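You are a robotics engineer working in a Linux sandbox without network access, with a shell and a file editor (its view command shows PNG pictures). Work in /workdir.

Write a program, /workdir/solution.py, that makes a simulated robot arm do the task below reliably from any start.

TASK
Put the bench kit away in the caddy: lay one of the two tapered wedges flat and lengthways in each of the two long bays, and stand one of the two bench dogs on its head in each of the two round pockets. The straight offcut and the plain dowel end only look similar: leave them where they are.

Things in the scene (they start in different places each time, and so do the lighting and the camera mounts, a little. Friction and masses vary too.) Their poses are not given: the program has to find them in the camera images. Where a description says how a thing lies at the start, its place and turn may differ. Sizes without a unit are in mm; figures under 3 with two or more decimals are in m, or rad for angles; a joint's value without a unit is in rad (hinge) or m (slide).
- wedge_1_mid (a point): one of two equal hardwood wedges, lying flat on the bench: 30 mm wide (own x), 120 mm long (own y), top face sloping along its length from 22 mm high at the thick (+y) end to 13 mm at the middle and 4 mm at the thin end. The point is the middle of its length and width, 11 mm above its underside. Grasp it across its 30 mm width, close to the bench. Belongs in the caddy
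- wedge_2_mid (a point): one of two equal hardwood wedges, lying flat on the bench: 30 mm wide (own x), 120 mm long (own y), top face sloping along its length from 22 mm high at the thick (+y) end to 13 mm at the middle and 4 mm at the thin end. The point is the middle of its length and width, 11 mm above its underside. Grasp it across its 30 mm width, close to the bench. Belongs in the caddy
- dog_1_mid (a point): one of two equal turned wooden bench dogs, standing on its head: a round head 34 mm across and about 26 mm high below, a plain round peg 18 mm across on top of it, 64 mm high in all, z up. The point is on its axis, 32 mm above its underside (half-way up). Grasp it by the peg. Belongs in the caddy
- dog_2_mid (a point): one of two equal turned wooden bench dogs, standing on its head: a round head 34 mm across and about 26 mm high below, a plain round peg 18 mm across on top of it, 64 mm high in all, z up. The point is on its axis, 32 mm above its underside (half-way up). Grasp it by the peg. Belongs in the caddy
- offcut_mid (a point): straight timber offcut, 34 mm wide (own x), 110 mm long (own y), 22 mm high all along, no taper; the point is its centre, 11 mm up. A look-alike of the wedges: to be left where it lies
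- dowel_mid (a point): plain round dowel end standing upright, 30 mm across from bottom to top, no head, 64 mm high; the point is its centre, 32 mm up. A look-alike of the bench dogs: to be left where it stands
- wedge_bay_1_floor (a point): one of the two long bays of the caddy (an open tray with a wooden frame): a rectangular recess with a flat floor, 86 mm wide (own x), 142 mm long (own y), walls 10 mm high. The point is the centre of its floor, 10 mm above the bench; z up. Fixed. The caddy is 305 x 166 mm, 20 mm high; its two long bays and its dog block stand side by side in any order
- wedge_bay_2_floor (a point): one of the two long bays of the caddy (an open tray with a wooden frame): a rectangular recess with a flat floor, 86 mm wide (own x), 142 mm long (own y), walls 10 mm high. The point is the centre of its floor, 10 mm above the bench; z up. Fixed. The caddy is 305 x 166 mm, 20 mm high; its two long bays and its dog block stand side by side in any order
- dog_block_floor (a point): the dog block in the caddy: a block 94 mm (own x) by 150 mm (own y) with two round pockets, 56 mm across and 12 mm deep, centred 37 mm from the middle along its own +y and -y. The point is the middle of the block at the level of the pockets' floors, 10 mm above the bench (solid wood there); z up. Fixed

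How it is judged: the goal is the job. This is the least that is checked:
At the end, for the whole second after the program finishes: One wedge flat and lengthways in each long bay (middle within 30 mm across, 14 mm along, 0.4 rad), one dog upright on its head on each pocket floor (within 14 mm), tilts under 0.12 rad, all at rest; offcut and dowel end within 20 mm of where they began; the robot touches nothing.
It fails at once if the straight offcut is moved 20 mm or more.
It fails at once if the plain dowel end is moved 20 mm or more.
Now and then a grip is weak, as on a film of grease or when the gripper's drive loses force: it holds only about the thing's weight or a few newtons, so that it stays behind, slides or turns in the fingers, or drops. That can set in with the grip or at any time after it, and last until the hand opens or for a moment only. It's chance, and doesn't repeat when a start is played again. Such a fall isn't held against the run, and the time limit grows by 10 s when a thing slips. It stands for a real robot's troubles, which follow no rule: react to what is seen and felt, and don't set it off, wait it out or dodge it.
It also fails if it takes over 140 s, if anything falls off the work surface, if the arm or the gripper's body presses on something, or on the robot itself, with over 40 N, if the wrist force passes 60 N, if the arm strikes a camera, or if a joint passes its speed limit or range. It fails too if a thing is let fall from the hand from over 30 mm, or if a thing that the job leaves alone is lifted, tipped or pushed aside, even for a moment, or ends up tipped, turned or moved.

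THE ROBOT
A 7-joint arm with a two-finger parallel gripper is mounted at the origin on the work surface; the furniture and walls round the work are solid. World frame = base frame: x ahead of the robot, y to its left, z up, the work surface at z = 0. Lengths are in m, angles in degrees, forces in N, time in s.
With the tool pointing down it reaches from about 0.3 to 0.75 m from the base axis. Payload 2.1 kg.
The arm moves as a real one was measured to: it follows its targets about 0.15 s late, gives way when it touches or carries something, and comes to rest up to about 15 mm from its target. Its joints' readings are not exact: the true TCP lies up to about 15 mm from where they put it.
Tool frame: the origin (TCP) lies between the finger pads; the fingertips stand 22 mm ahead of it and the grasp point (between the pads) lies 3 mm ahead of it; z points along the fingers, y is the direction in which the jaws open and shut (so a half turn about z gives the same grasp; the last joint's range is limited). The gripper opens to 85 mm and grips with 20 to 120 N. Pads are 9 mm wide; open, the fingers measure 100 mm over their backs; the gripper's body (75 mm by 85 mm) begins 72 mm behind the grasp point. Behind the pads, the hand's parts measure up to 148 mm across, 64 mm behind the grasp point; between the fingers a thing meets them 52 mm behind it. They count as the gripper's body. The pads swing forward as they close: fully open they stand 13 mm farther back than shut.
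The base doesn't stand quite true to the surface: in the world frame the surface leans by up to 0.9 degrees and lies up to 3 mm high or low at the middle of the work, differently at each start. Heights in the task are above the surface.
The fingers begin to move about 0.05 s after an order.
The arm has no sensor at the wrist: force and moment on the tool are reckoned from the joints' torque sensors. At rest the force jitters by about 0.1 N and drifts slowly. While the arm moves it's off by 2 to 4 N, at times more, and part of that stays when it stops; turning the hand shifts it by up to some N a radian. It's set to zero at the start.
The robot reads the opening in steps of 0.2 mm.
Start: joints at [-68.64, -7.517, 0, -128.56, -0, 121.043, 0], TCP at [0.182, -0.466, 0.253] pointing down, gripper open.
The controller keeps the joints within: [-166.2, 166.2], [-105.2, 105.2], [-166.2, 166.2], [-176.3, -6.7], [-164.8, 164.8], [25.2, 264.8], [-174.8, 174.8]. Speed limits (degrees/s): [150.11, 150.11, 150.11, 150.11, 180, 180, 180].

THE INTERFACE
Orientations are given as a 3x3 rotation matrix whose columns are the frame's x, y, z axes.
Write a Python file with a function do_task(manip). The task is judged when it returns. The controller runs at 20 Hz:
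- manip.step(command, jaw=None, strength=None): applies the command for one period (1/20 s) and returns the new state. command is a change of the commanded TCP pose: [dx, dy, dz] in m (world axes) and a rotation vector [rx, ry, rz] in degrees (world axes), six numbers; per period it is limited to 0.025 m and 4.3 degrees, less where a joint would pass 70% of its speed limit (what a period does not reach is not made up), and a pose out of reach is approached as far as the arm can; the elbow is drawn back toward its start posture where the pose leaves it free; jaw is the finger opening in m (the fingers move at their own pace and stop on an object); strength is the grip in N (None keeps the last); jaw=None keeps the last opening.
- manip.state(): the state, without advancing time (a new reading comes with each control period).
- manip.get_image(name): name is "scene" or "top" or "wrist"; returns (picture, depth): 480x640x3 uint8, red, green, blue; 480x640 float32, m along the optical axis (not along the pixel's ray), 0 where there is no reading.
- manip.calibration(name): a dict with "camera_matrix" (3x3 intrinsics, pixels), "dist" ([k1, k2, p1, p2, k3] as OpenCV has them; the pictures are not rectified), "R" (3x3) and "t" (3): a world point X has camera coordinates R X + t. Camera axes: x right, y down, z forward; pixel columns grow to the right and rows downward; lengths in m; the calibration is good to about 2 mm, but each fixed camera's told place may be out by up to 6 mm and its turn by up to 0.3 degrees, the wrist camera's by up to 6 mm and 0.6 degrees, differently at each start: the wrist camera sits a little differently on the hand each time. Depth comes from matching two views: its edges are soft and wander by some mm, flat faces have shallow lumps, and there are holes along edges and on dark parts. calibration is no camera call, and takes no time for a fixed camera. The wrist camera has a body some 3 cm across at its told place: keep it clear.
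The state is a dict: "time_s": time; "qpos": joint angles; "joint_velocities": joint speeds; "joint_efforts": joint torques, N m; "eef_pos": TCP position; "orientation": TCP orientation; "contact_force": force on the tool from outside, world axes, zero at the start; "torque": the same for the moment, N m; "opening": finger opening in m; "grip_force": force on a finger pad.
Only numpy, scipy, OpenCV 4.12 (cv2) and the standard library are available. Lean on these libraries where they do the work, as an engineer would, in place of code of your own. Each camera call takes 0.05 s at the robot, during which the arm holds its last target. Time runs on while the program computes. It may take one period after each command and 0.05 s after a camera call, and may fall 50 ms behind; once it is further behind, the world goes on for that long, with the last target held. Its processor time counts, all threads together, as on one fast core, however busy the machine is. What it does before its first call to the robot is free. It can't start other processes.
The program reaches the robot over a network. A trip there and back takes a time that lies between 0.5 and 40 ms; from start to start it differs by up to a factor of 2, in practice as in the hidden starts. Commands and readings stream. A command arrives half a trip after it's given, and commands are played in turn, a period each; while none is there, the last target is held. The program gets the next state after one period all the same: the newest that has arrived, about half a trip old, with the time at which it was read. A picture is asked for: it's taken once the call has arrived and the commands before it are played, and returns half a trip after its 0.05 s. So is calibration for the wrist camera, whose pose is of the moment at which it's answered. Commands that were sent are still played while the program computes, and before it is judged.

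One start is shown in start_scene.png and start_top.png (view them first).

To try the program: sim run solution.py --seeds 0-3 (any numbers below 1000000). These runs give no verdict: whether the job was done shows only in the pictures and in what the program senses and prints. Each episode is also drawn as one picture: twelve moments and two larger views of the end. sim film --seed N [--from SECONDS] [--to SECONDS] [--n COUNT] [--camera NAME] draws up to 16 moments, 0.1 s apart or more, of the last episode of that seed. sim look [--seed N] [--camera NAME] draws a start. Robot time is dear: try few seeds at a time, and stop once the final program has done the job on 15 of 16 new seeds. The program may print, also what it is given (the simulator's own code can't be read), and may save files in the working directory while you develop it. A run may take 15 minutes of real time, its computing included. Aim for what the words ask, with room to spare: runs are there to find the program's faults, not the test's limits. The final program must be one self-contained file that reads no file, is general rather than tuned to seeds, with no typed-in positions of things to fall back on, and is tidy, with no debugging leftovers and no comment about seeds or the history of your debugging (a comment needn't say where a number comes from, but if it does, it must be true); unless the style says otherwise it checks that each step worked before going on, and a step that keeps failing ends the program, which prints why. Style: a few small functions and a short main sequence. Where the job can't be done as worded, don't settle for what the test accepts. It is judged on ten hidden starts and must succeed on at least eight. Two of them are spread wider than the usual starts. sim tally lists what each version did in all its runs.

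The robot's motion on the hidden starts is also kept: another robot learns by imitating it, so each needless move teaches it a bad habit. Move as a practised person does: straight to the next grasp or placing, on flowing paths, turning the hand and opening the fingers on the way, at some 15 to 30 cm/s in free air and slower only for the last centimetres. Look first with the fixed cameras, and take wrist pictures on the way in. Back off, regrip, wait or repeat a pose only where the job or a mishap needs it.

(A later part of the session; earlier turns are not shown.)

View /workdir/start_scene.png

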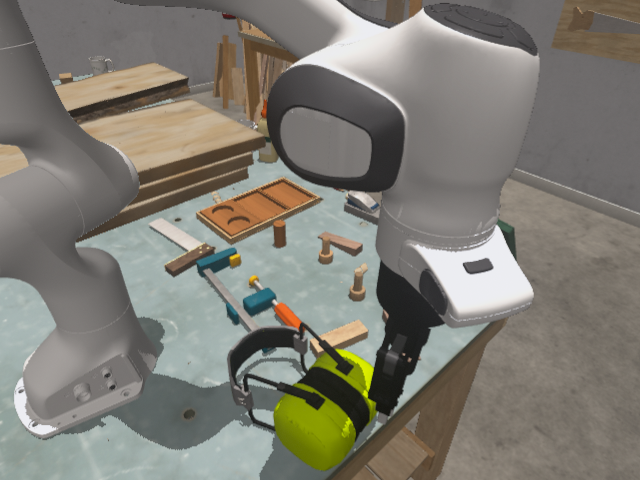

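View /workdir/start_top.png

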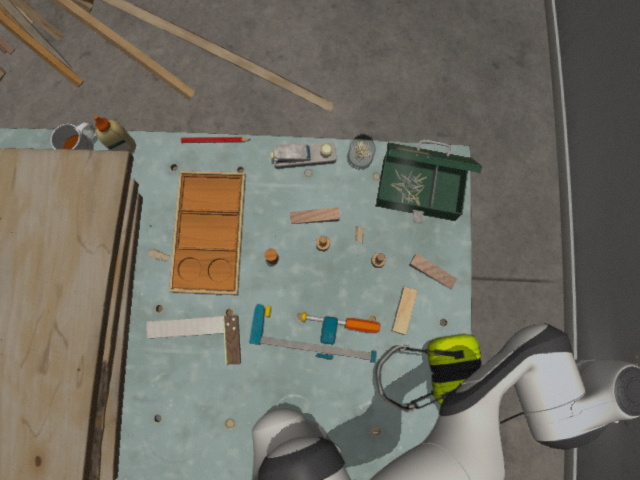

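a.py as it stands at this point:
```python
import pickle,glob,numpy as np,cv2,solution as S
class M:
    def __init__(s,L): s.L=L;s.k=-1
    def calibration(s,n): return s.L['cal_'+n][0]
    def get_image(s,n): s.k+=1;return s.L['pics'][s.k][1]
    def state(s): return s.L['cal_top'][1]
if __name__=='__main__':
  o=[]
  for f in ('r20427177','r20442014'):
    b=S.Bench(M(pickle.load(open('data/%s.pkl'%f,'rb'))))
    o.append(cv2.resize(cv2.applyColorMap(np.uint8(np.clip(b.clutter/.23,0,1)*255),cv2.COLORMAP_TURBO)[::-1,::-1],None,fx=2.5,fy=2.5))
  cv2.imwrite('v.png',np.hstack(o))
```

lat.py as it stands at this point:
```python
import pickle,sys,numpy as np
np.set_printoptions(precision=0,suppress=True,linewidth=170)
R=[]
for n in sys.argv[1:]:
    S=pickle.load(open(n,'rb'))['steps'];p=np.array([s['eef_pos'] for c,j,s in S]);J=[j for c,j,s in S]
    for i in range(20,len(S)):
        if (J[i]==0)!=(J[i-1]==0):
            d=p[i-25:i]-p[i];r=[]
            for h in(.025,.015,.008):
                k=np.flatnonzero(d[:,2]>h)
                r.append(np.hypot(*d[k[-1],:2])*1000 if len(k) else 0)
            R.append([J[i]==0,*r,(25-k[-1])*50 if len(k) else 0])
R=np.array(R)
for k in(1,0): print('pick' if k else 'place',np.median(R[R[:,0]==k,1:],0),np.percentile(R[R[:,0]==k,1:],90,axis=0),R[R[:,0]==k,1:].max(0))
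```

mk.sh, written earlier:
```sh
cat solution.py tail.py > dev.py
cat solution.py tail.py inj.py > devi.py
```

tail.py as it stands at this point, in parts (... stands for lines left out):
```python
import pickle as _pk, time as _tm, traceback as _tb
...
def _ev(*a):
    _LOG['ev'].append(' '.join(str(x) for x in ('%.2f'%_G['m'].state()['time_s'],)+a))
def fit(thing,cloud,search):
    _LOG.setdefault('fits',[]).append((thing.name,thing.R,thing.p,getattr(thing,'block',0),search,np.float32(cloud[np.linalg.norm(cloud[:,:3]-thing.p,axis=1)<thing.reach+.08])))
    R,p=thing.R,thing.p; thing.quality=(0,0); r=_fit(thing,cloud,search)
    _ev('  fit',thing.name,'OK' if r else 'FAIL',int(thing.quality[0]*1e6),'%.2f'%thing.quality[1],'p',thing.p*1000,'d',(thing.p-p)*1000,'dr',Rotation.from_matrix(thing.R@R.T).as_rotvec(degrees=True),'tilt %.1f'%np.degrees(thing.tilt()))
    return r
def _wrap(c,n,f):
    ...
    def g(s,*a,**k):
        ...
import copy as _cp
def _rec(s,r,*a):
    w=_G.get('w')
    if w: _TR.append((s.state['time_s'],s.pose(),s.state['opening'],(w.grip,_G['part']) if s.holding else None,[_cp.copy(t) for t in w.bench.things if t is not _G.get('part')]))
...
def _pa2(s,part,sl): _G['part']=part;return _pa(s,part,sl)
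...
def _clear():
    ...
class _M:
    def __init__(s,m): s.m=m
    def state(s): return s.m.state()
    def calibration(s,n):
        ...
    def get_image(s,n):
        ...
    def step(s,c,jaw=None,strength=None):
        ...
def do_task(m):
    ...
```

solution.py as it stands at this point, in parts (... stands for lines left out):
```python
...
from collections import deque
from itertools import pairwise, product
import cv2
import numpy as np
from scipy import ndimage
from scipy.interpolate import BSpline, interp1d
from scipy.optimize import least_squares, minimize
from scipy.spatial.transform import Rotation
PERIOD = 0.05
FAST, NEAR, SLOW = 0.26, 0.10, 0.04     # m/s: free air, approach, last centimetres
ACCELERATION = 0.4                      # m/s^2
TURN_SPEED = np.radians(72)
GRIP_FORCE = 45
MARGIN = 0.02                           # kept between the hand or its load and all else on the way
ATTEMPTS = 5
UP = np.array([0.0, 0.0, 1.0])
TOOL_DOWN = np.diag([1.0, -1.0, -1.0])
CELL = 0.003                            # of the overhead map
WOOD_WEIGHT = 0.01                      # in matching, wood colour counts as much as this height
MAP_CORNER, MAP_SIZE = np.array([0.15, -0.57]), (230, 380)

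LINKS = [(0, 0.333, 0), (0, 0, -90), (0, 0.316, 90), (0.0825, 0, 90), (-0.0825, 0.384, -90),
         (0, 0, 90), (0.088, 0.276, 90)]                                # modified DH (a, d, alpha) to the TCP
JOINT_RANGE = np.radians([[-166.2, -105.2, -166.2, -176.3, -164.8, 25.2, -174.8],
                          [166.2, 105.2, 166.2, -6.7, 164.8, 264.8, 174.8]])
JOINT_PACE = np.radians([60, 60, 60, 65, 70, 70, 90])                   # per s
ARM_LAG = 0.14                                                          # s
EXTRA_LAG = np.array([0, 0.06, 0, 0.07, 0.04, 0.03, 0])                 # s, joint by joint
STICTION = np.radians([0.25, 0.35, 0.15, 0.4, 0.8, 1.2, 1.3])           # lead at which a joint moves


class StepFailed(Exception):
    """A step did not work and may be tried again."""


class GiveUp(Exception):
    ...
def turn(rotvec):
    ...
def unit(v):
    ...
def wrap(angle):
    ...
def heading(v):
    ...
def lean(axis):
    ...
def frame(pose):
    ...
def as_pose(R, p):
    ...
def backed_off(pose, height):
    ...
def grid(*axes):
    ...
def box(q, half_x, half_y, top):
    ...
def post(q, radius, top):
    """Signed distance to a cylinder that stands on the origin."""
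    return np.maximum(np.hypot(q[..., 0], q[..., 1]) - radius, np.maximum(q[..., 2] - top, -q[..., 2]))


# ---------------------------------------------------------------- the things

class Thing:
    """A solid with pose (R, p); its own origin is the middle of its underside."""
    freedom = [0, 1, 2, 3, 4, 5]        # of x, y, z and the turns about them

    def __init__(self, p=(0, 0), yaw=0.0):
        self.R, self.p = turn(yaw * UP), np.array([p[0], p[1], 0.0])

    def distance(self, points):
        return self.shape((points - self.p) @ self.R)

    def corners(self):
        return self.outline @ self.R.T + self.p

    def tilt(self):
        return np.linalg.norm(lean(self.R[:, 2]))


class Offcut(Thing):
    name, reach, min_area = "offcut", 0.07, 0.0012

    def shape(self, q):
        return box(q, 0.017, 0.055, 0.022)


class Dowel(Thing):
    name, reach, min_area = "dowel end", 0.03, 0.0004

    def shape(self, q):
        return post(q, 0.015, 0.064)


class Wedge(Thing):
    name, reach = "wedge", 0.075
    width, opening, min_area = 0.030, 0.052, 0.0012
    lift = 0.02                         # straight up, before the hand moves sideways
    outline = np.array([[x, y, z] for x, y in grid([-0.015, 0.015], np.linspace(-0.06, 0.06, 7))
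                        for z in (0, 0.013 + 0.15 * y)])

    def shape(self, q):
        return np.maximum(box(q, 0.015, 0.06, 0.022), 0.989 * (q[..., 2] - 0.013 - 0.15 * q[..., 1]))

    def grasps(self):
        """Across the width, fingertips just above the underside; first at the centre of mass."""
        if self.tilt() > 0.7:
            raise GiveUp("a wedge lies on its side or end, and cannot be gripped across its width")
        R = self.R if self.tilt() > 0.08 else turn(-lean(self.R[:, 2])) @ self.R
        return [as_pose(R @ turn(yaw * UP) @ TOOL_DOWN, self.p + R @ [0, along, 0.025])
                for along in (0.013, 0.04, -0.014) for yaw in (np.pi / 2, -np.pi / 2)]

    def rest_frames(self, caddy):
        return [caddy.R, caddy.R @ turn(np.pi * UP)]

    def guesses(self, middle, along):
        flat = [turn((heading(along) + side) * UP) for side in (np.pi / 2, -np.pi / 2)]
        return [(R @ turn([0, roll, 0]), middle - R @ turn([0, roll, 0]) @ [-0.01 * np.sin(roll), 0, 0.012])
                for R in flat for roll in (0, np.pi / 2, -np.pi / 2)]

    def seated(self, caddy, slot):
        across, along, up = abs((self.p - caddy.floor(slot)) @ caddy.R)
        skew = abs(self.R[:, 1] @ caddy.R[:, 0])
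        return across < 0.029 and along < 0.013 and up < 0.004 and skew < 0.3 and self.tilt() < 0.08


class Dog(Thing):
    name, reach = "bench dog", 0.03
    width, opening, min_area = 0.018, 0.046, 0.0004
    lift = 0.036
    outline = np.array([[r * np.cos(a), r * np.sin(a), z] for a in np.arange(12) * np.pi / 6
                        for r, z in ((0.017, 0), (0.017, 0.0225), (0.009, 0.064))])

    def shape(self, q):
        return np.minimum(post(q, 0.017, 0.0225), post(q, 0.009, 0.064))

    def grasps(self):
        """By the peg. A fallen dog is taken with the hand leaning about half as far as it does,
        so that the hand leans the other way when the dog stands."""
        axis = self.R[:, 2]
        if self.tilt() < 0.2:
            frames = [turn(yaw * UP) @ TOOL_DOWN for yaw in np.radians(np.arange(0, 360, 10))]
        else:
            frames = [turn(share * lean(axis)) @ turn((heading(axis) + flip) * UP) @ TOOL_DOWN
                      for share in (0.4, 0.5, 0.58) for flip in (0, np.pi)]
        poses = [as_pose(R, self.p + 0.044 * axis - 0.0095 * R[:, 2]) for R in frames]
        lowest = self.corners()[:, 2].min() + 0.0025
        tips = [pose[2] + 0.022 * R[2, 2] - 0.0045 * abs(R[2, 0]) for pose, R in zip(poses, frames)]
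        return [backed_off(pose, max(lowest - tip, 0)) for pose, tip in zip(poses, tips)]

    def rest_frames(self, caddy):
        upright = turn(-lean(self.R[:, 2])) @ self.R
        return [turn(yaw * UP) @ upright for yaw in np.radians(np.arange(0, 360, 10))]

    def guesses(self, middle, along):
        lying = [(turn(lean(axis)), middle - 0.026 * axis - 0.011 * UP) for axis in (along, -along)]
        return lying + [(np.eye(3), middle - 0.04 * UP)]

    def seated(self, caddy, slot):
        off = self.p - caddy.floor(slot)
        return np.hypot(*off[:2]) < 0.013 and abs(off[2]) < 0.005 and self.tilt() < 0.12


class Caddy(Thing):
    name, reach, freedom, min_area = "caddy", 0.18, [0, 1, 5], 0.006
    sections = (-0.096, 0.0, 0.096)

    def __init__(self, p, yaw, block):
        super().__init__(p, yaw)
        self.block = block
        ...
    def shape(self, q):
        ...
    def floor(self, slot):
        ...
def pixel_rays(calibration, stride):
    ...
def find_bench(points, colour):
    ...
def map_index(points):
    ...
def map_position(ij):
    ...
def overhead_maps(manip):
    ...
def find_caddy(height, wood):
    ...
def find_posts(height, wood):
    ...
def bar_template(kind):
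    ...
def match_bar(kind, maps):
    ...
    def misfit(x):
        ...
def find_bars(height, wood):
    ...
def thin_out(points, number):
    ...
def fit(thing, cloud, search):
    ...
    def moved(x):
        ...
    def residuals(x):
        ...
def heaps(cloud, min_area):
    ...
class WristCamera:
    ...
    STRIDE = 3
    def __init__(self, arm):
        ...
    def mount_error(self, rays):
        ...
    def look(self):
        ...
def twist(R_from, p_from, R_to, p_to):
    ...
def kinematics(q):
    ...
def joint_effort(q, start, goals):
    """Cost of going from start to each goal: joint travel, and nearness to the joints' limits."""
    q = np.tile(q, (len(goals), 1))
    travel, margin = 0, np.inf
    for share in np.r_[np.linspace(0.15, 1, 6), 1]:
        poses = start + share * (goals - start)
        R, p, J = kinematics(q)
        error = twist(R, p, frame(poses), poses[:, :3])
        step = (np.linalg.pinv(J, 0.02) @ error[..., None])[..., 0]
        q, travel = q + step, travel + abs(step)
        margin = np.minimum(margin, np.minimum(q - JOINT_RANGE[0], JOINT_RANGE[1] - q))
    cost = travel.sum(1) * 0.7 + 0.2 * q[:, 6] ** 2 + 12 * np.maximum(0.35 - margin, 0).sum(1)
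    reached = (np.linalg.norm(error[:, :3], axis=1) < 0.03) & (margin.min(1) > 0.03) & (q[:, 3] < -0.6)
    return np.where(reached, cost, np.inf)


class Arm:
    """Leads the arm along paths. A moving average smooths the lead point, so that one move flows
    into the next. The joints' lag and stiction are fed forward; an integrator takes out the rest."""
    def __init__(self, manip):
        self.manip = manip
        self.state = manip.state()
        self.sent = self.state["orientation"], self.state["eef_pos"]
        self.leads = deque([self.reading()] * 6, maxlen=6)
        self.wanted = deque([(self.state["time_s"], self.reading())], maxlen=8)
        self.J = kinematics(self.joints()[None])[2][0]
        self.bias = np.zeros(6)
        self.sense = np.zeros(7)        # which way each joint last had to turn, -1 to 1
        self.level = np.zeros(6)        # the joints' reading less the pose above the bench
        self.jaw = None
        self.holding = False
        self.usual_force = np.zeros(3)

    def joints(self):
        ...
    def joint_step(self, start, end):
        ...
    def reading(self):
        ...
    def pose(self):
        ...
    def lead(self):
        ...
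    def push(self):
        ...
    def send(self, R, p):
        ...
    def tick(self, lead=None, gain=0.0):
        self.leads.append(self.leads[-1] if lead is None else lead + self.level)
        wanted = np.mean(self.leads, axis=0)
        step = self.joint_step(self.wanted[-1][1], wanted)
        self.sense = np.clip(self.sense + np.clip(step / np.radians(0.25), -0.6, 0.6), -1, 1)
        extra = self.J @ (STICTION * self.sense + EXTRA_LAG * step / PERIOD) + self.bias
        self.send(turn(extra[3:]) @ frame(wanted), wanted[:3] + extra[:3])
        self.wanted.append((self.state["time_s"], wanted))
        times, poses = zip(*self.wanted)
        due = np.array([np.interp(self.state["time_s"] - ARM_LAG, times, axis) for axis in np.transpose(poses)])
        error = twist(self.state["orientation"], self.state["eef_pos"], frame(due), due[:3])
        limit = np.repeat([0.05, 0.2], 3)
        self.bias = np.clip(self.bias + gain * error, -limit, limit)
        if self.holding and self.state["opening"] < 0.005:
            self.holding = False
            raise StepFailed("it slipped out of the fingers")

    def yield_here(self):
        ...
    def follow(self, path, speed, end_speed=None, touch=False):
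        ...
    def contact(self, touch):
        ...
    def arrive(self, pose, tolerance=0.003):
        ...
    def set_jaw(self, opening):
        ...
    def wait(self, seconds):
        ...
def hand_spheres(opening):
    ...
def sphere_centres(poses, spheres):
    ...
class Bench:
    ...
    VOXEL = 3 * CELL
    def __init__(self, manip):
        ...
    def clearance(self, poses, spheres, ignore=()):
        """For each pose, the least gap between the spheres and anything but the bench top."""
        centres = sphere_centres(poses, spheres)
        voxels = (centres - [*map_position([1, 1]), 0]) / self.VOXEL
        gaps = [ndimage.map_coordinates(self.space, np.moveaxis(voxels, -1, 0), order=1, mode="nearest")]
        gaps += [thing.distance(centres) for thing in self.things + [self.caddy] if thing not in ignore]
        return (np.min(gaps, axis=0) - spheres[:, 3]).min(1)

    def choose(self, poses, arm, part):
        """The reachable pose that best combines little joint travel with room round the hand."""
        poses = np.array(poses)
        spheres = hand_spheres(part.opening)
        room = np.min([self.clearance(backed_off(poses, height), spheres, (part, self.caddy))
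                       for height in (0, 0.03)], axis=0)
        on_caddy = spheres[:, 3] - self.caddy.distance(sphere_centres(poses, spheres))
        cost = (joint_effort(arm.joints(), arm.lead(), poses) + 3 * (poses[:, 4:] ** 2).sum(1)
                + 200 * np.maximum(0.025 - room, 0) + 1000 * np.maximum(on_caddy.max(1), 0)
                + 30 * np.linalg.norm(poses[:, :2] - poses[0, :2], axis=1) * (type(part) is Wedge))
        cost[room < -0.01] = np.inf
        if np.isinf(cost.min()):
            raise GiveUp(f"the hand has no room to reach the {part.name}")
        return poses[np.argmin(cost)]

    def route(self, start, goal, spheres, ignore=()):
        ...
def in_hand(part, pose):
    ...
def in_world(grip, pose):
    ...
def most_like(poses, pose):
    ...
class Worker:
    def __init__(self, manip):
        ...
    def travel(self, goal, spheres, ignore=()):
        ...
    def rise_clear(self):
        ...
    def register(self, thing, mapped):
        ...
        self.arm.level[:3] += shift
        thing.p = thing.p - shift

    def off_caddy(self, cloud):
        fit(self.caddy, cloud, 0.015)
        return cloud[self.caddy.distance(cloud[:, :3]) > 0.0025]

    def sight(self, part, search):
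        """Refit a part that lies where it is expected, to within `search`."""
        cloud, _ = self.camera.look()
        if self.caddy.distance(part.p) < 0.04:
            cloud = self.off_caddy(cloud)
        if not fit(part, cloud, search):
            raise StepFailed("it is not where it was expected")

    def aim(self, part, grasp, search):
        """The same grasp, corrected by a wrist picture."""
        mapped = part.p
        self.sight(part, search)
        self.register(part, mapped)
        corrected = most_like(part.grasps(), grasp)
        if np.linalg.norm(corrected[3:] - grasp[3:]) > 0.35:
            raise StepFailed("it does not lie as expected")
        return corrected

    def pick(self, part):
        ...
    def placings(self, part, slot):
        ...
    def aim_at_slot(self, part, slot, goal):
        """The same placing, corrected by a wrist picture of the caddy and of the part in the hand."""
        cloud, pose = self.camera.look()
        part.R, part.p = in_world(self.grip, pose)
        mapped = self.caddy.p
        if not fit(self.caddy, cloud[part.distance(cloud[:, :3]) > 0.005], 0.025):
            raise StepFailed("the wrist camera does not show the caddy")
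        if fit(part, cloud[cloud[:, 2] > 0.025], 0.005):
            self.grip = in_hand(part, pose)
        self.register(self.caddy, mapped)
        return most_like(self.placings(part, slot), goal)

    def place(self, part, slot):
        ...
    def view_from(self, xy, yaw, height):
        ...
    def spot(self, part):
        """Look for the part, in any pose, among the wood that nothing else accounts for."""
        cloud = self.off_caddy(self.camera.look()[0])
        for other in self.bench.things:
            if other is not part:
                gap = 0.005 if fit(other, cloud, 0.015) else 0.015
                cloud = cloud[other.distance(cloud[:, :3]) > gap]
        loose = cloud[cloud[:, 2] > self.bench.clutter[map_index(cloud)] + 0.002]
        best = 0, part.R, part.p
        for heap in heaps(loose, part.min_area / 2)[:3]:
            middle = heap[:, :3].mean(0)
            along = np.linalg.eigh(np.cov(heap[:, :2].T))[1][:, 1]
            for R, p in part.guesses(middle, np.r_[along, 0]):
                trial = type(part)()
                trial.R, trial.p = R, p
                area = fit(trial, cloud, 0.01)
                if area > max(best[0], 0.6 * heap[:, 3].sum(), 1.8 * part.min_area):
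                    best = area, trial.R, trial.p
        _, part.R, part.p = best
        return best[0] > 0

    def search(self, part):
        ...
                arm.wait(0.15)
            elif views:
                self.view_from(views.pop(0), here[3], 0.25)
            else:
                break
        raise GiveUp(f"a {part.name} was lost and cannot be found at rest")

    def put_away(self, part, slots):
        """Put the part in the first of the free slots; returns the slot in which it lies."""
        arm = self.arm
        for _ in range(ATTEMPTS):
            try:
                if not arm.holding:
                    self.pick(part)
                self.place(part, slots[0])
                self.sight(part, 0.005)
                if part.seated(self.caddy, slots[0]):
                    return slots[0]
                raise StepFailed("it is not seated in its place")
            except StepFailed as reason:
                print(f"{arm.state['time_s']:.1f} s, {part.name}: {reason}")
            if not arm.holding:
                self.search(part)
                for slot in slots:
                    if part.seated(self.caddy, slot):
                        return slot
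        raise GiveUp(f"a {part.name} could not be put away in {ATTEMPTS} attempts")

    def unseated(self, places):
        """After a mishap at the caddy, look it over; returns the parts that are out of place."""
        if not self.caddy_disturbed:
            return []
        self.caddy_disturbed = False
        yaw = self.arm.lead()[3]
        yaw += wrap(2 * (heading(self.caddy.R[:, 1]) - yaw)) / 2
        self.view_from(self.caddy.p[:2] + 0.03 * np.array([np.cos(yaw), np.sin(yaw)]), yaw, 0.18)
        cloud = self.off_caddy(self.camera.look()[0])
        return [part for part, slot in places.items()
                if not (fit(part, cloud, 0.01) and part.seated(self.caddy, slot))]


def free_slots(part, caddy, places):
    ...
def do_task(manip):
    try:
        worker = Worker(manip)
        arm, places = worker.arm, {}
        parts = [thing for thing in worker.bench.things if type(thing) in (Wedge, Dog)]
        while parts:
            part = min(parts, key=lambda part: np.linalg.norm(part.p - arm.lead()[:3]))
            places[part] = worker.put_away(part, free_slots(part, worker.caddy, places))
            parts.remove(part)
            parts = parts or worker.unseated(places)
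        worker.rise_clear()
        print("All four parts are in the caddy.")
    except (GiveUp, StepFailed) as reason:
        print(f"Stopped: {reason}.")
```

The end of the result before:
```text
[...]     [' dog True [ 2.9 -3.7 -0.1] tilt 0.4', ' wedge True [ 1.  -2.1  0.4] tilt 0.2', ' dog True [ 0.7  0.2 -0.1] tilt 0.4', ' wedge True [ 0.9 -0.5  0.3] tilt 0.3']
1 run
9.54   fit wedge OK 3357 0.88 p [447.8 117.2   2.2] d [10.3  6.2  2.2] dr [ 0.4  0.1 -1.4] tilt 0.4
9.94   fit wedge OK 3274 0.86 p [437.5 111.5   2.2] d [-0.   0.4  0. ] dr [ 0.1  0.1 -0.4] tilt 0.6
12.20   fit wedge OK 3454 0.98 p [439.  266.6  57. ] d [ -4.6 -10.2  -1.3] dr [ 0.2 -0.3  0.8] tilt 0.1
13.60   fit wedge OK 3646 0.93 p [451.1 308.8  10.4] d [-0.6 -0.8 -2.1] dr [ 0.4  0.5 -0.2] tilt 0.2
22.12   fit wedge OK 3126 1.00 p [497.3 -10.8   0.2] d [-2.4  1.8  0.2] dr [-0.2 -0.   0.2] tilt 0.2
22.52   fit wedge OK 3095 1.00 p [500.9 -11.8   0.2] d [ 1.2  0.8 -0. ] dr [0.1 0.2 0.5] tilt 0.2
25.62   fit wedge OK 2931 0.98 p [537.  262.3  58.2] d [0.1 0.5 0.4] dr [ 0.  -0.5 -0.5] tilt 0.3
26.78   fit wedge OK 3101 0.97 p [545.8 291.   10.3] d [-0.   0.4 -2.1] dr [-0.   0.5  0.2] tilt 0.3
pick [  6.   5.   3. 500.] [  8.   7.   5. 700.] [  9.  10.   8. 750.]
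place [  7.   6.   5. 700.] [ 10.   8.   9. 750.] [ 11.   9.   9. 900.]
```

```bash
cd /workdir; cat > a.py <<'E'
import pickle,numpy as np,cv2,solution as S
np.set_printoptions(precision=1,suppress=True,linewidth=170)
L=pickle.load(open('data/r21474462.pkl','rb'))
n,R,p,bl,se,cl=[f for f in L['fits'] if f[0]=='wedge'][0]
w=S.Wedge();w.R,w.p=R,p;q=(cl[:,:3]-p)@R*1000;q=q[(abs(q[:,0])<50)&(abs(q[:,1])<100)]
I=np.full((800,1200,3),255,np.uint8)
for a in q: cv2.circle(I,(int(600+a[1]*6),int(300+a[0]*5)),1,0,-1);cv2.circle(I,(int(600+a[1]*6),int(780-a[2]*6)),1,0,-1)
cv2.rectangle(I,(240,225),(960,375),(0,0,255));cv2.polylines(I,[np.array([[240,780],[240,756],[960,648],[960,780]])],1,(0,0,255));cv2.imwrite('v.png',I)
for dy in range(-16,17,4):
    print(dy,np.array([np.log1p((1000*w.shape((q-[0,dy,dz])/1000))**2).mean()*100 for dz in (0,.15*dy)]))
E
python3 a.py
```

View /workdir/v.png

```text
-16 [290.1 216. ]
-12 [247.8 201. ]
-8 [205.3 187.6]
-4 [175.6 178.2]
0 [171.9 171.9]
4 [194.2 170.4]
8 [226.2 171.1]
12 [255.9 170.9]
16 [280.9 172.6]
```

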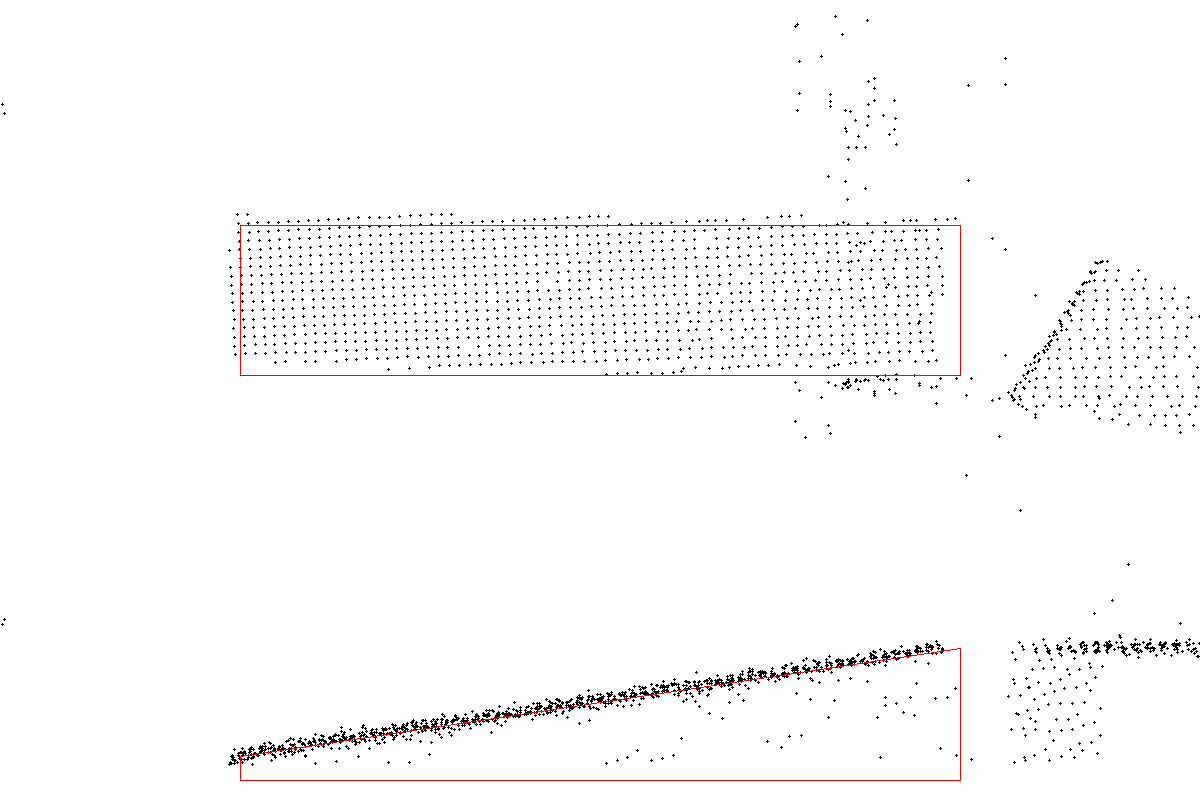

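```bash
cd /workdir; cat > ed.py <<'E'
s=open('solution.py').read()
def rep(a,b):
    global s
    assert s.count(a)==1,a
    s=s.replace(a,b)
def between(a,b,new):
    global s
    i=s.index(a);j=s.index(b,i);s=s[:i]+new+s[j:]
rep("    freedom = [0, 1, 2, 3, 4, 5]        # of x, y, z and the turns about them\n","")
rep('name, reach, freedom, min_area = "caddy", 0.18, [0, 1, 5], 0.006','name, reach, min_area = "caddy", 0.18, 0.006')
between('def fit(','def heaps','''def fit(thing, cloud, search, loose=False):
    """Move the thing's model onto the cloud (rows of x, y, z, area), searching up to `search`
    sideways. Only a `loose` thing may also rise or tilt. Returns the area that it explains, or 0
    with the pose unchanged if it does not fit."""
    cloud = cloud[np.linalg.norm(cloud[:, :3] - thing.p, axis=1) < thing.reach + search + 0.05]
    cloud = cloud[thing.distance(cloud[:, :3]) < search + 0.012]
    points = cloud[:, :3]
    steps = np.linspace(-search, search, 2 * round(search / 0.005) + 1)
    shifts = grid(steps, steps, [0])
    gaps = thing.distance(thin_out(points, 200) - shifts[:, None])
    start = thing.p + shifts[np.argmin(np.minimum(abs(gaps), 0.005).sum(1))]
    freedom = [0, 1, 2, 3, 4, 5] if loose else [0, 1, 5]

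    def moved(x):
        change = np.zeros(6)
        change[freedom] = x - 1
        return cv2.Rodrigues(change[3:] / 50)[0] @ thing.R, start + change[:3] / 1000

    def gap(x, sample):
        R, p = moved(x)
        return 1000 * thing.shape((sample - p) @ R)

    x = np.ones(len(freedom))
    for gate, scale in ((12, 2.5), (5, 1.0)):
        sample = thin_out(points[abs(gap(x, points)) < gate], 500)
        if len(sample) < 30:
            return 0
        x = least_squares(lambda x: np.r_[gap(x, sample), 0.05 * (x - 1)], x,
                          loss="cauchy", f_scale=scale, ftol=2e-3, max_nfev=12).x
    area, area_about = (cloud[abs(gap(x, points)) < limit, 3].sum() for limit in (2, 8))
    thing.quality = area, area / area_about
    if area < max(thing.min_area, 0.6 * area_about):
        return 0
    thing.R, thing.p = moved(x)
    return area


''')
rep('''    def sight(self, part, search):''','''    def sight(self, part, search, loose):''')
rep("if not fit(part, cloud, search):","if not fit(part, cloud, search, loose):")
rep("        self.sight(part, search)\n","        self.sight(part, search, loose=part.tilt() > 0.08)\n")
rep("self.sight(part, 0.005)","self.sight(part, 0.005, loose=True)")
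rep("cloud[cloud[:, 2] > 0.025], 0.005)","cloud[cloud[:, 2] > 0.025], 0.005, loose=True)")
rep("fit(trial, cloud, 0.01)","fit(trial, cloud, 0.01, loose=True)")
rep("fit(part, cloud, 0.01) and","fit(part, cloud, 0.01, loose=True) and")
rep("        loose = cloud[","        stray = cloud[");rep("heaps(loose,","heaps(stray,")
rep("(0.013, 0.04, -0.014)","(0.013, 0.025, 0.001, 0.037, -0.011, 0.049, -0.023)")
between('    def choose(','        on_caddy =','''    def room(self, poses, part):
        """For each pose, the gap round the open hand there and on the way down to it."""
        spheres = hand_spheres(part.opening)
        return np.min([self.clearance(backed_off(np.array(poses), height), spheres, (part, self.caddy))
                       for height in (0, 0.025, 0.05)], axis=0)

    def choose(self, poses, arm, part):
        """The reachable pose that best combines little joint travel with room round the hand."""
        poses, spheres, room = np.array(poses), hand_spheres(part.opening), self.room(poses, part)
''')
rep("200 * np.maximum(0.025 - room, 0)","6000 * np.maximum(0.025 - room, 0) ** 2")
rep("part = min(parts, key=lambda part: np.linalg.norm(part.p - arm.lead()[:3]))","part = worker.next_part(parts)")
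rep("arm, places = worker.arm, {}","places = {}")
rep('''    def put_away(''','''    def next_part(self, parts):
        """The nearest; but one that is hemmed in waits, as its neighbour may be about to go."""
        def cost(part):
            room = self.bench.room(part.grasps(), part).max()
            return np.linalg.norm(part.p - self.arm.lead()[:3]) + 100 * max(0.012 - room, 0)
        return min(parts, key=cost)

    def put_away(''')
open('solution.py','w').write(s)
t=open('tail.py').read()
t=t.replace("def fit(thing,cloud,search):","def fit(thing,cloud,search,loose=False):").replace("_fit(thing,cloud,search)","_fit(thing,cloud,search,loose)")
t=t.replace("    w=_G.get('w')\n    if w: _TR","    w=_G.get('w');_LOG.setdefault('ctl',[]).append((s.state['time_s'],s.wanted[-1][1],s.reading(),s.bias,s.sense,s.J,s.state['joint_velocities']))\n    if w: _TR")
open('tail.py','w').write(t)
E
python3 ed.py; sh mk.sh; sim run dev.py --seeds 15,18 | grep -v drawn; cat > ct.py <<'E'
import pickle,sys,numpy as np,cv2
rows=[]
for n in sys.argv[1:]:
    C=pickle.load(open(n,'rb'))['ctl'];t,w,r,b=[np.array([c[k] for c in C]) for k in range(4)]
    due=np.array([np.interp(t-.14,t,a) for a in w.T]).T;e=r-due;v=np.gradient(due,t,axis=0)
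    for k in range(3):
        A=np.full((220,1900,3),255,np.uint8);sc=1900/16
        for g in(-10,-5,0,5,10):cv2.line(A,(0,110+g*8),(1900,110+g*8),(200,200,200))
        for y,col in((e[:,k]*8000,(0,0,255)),(b[:,k]*8000,(0,160,0)),(v[:,k]*350,(255,0,0))): cv2.polylines(A,[np.int32(np.c_[t*sc,110-y])],0,col)
        rows.append(A)
    print(np.sqrt((e[:,:3]**2).mean(0))*1000)
cv2.imwrite('v.png',np.vstack(rows))
E
python3 ct.py $(ls -t data/r*.pkl|head -2)
```

View /workdir/v.png

```text
seed 15: ran (28.82 s, 0.54 s of it while the program computed)
  peaks (forces smoothed over 0.04 s; joint_speed as a share of its limit): {'wrist_N': 8.64, 'joint_speed': 0.39}
  printed:
    All four parts are in the caddy.
    /workdir/data/r21613185 t=27.4
    clear {'wedge': '24@5.5', 'offcut': '6@11.8', 'bench dog': '50@10.1', 'dowel end': '26@5.3', 'static': '43@1.9'}
    [' dog True [ 0.9 -4.6 -0.1] tilt 0.5', ' wedge True [1.1 1.3 0.4] tilt 0.2', ' dog True [ 0.9 -0.4 -0.2] tilt 0.3', ' wedge True [ 1.1 -3.   0.2] tilt 0.2']
seed 18: ran (29.12 s, 0.57 s of it while the program computed)
  peaks (forces smoothed over 0.04 s; joint_speed as a share of its limit): {'wrist_N': 5.05, 'joint_speed': 0.37}
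  printed:
    All four parts are in the caddy.
    /workdir/data/r21607498 t=27.7
    clear {'wedge': '24@5.6', 'offcut': '22@24.0', 'bench dog': '135@7.8', 'dowel end': '71@5.1', 'static': '21@10.8'}
    [' dog True [ 1.7 -3.9 -0.5] tilt 0.2', ' dog True [ 4.4 -0.4 -0.5] tilt 0.2', ' wedge True [-0.1 -0.   0.1] tilt 0.1', ' wedge True [ 1.4 -1.1  0.1] tilt 0.1']
2 run
[3.65971274 2.97482188 4.66460962]
[3.46627581 2.78235627 4.2842597 ]
```

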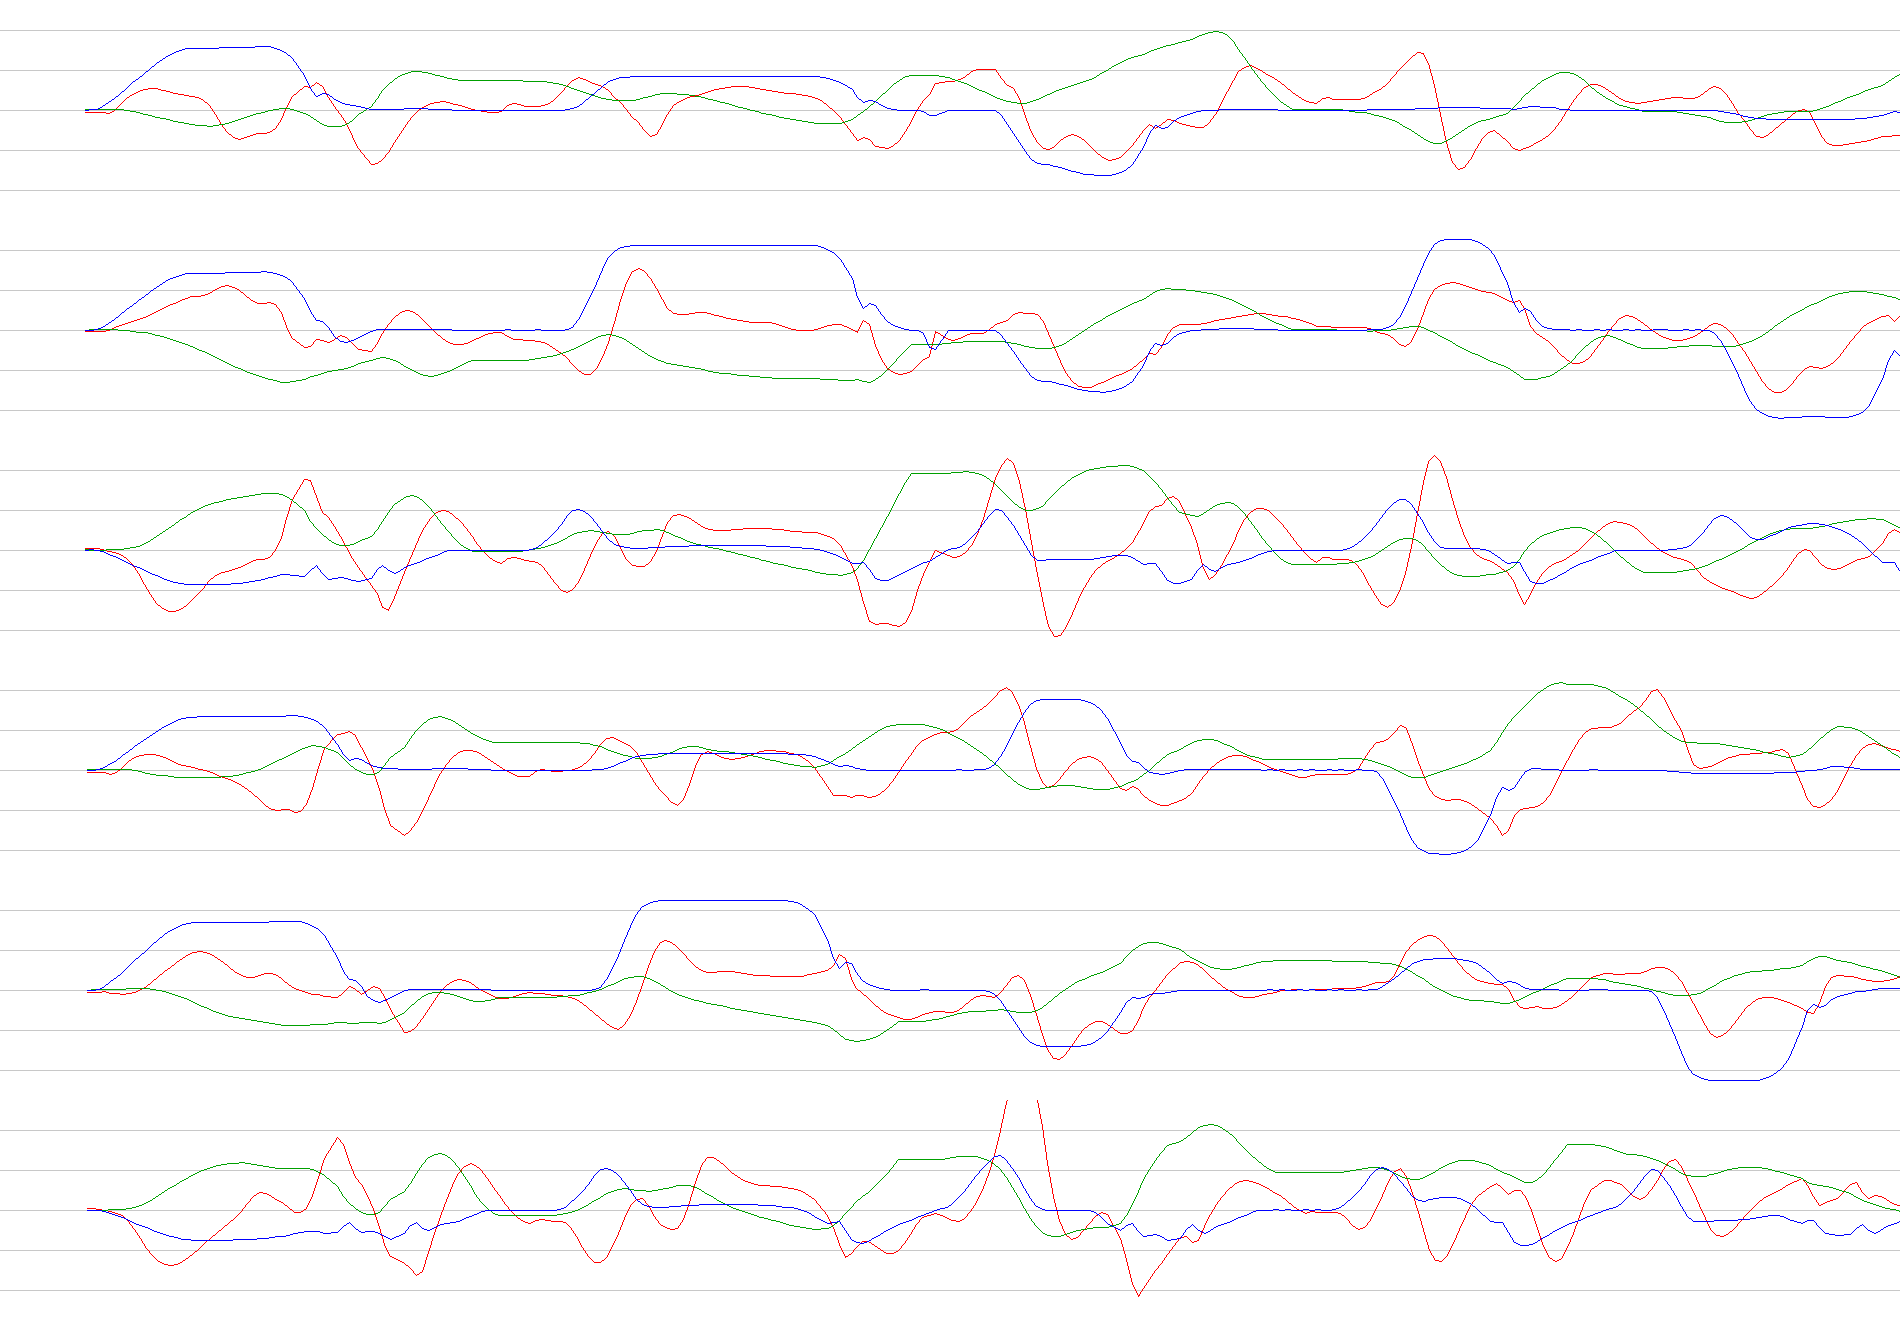

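```bash
cd /workdir; cat > rg.py <<'E'
import pickle,sys,numpy as np,solution as S
from scipy import ndimage
np.set_printoptions(precision=4,suppress=True,linewidth=170)
X=[];Y=[]
for n in sys.argv[1:]:
    C=pickle.load(open(n,'rb'))['ctl'];t,w,r,b,se,J,_=[np.array([c[k] for c in C]) for k in range(7)]
    I=lambda A,d:np.array([np.interp(t-d,t,a) for a in A.T]).T
    tw=lambda a,b:S.twist(S.frame(a),a[:,:3],S.frame(b),b[:,:3])
    Ji=np.linalg.pinv(J,.02);mv=lambda M,v:(M@v[...,None])[...,0]
    due=I(w,.14);e=tw(due,r)-I(b,.17)
    v=mv(Ji,tw(I(w,.19),I(w,.09)))/.1
    a=mv(Ji,tw(I(w,.2),I(w,.1))-tw(I(w,.3),I(w,.2)))/.01
    s=I(se,.2);W=np.array([1,1,1,.1,.1,.1])
    X.append((np.concatenate([J*f[:,None,:] for f in(v,a,s,np.ones_like(v))],2)*W[:,None]).reshape(-1,28));Y.append((e*W).ravel())
X=np.vstack(X);Y=np.concatenate(Y)
for cols in (range(28),[*range(7),*range(14,28)]):
    cols=list(cols);A=X[:,cols];c=np.linalg.solve(A.T@A+1e-3*np.diag((A**2).sum(0)),A.T@Y)
    print(c.reshape(-1,7)*np.array([1,1,57.3,57.3][-len(cols)//7:] if len(cols)==28 else [1,57.3,57.3])[:,None]);print(Y.reshape(-1,6).std(0)*1000,(Y-A@c).reshape(-1,6).std(0)*1000)
E
python3 rg.py $(ls -t data/r*.pkl|head -2)
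```

```text
[[ 0.0019 -0.0138 -0.0019 -0.0038 -0.0752 -0.0907 -0.0248]
 [-0.0017 -0.0044 -0.0038 -0.0034  0.0114  0.0032  0.0035]
 [ 0.2584  0.1735  0.1596  0.2854  0.1676  0.3029  0.1151]
 [-0.0662  0.0627  0.1155 -0.275  -0.1388  0.3342  0.2103]]
[4.0663 3.8529 4.8078 0.9054 1.5139 1.1412] [2.2323 1.7287 2.9753 0.6125 0.7394 1.0932]
[[-0.0024 -0.0176 -0.005  -0.0061 -0.0702 -0.0679 -0.0242]
 [ 0.2818  0.2043  0.2026  0.3174  0.1013  0.0386  0.0825]
 [-0.0278  0.0613  0.0774 -0.2904 -0.1154  0.4825  0.2045]]
[4.0663 3.8529 4.8078 0.9054 1.5139 1.1412] [2.3873 1.8761 3.2834 0.6131 0.7401 1.1176]
```

```bash
cd /workdir; cat > ed.py <<'E'
s=open('solution.py').read()
def rep(a,b):
    global s
    assert s.count(a)==1,a
    s=s.replace(a,b)
rep("[0, 0.06, 0, 0.07, 0.04, 0.03, 0])                 # s, joint by joint\n","[0, 0.073, 0, 0.074, 0.1, 0.1, 0.02])              # s, joint by joint\nINERTIA = np.array([2, 4.4, 3, 3, -4, -1, 0]) / 1000                    # s^2: lead per acceleration\n")
rep("[0.25, 0.35, 0.15, 0.4, 0.8, 1.2, 1.3])           #","[0.05, 0.2, 0.03, 0.15, 0.65, 0.95, 1.2])         #")
rep('''        extra = self.J @ (STICTION * self.sense + EXTRA_LAG * step / PERIOD) + self.bias
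''','''        speed_up, self.last_step = step - self.last_step, step
        ahead = STICTION * self.sense + EXTRA_LAG * step / PERIOD + INERTIA * speed_up / PERIOD ** 2
        extra = self.J @ ahead + self.bias
''')
rep("        self.bias = np.zeros(6)\n","        self.bias = np.zeros(6)\n        self.last_step = np.zeros(7)\n")
rep("The joints' lag and stiction are fed forward; an integrator takes out the rest.","The joints' lag, inertia and stiction are fed forward; an integrator does the rest.")
open('solution.py','w').write(s)
E
python3 ed.py; sh mk.sh; sim run dev.py --seeds 19-21 | grep -v drawn; F=$(ls -t data/r*.pkl|head -3); python3 rg.py $F; python3 lat.py $F; python3 ct.py $(ls -t data/r*.pkl|head -2)
```

View /workdir/v.png

```text
seed 19: ran (30.81 s, 0.57 s of it while the program computed)
  peaks (forces smoothed over 0.04 s; joint_speed as a share of its limit): {'wrist_N': 6.83, 'joint_speed': 0.3}
  printed:
    All four parts are in the caddy.
    /workdir/data/r21722207 t=29.4
    clear {'wedge': '65@5.9', 'offcut': '21@11.1', 'bench dog': '19@5.1', 'dowel end': '44@18.3', 'static': '31@4.8'}
    [' wedge True [ 2.  -0.   0.2] tilt 0.1', ' wedge True [-0.7 -1.8 -0. ] tilt 0.1', ' dog True [ 1.  -3.  -0.6] tilt 0.2', ' dog True [ 1.1 -2.8 -0.6] tilt 0.3']
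seed 20: ran (31.03 s, 0.56 s of it while the program computed)
  peaks (forces smoothed over 0.04 s; joint_speed as a share of its limit): {'wrist_N': 8.56, 'joint_speed': 0.36}
  printed:
    All four parts are in the caddy.
    /workdir/data/r21719532 t=29.6
    clear {'wedge': '47@10.9', 'offcut': '22@18.9', 'bench dog': '20@17.9', 'dowel end': '62@4.5', 'static': '33@2.0'}
    [' dog True [-1.8 -1.1 -0.2] tilt 0.6', ' wedge True [ 0.3 -1.5  0.3] tilt 0.3', ' wedge True [ 0.4  6.6 -0. ] tilt 0.2', ' dog True [-1.  -1.6 -0.1] tilt 0.4']
seed 21: ran (33.37 s, 0.65 s of it while the program computed)
  peaks (forces smoothed over 0.04 s; joint_speed as a share of its limit): {'wrist_N': 7.54, 'joint_speed': 0.27}
  printed:
    17.2 s, bench dog: it slipped out of the fingers
    All four parts are in the caddy.
    /workdir/data/r21736973 t=32.0
    clear {'wedge': '23@5.3', 'offcut': '19@3.8', 'bench dog': '36@11.1', 'dowel end': '79@2.6', 'static': '29@2.1'}
    [' dog False [ 267.  -291.5  -10.4] tilt 1.1', ' dog False [ 267.  -217.5  -10.4] tilt 1.1', ' dog True [ 1.6 -2.2 -0.5] tilt 0.3', ' dog True [ 0.  -3.1 -0.5] tilt 0.5']
3 run
[[ 0.0144  0.0119 -0.0001  0.0037 -0.0327 -0.0155 -0.0391]
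 [-0.0023 -0.003   0.0001 -0.0014 -0.001  -0.0037  0.0069]
 [-0.0108 -0.0123 -0.0028  0.0459  0.1266  0.1211 -0.0181]
 [-0.2797  0.0929  0.3269 -0.1528  0.0225  0.1666  0.0293]]
[2.3174 1.8082 2.7445 0.6406 0.7345 1.6827] [2.1099 1.5503 2.3957 0.6583 0.8094 1.3788]
[[ 0.013   0.0087 -0.0009  0.0029 -0.0335 -0.02   -0.035 ]
 [-0.0001  0.0134  0.0047  0.0427  0.1106  0.1601 -0.0731]
 [-0.2511  0.1147  0.3024 -0.1344  0.0203  0.1379  0.0403]]
[2.3174 1.8082 2.7445 0.6406 0.7345 1.6827] [2.0907 1.5828 2.4895 0.6566 0.8058 1.4205]
pick [  4.   2.   2. 350.] [  5.   4.   3. 450.] [  6.   5.   5. 550.]
place [  3.   1.   1. 450.] [  6.   3.   3. 590.] [  6.   4.   4. 650.]
[2.22607612 1.38364527 2.52640432]
[2.18786403 1.69235169 2.82270545]
```

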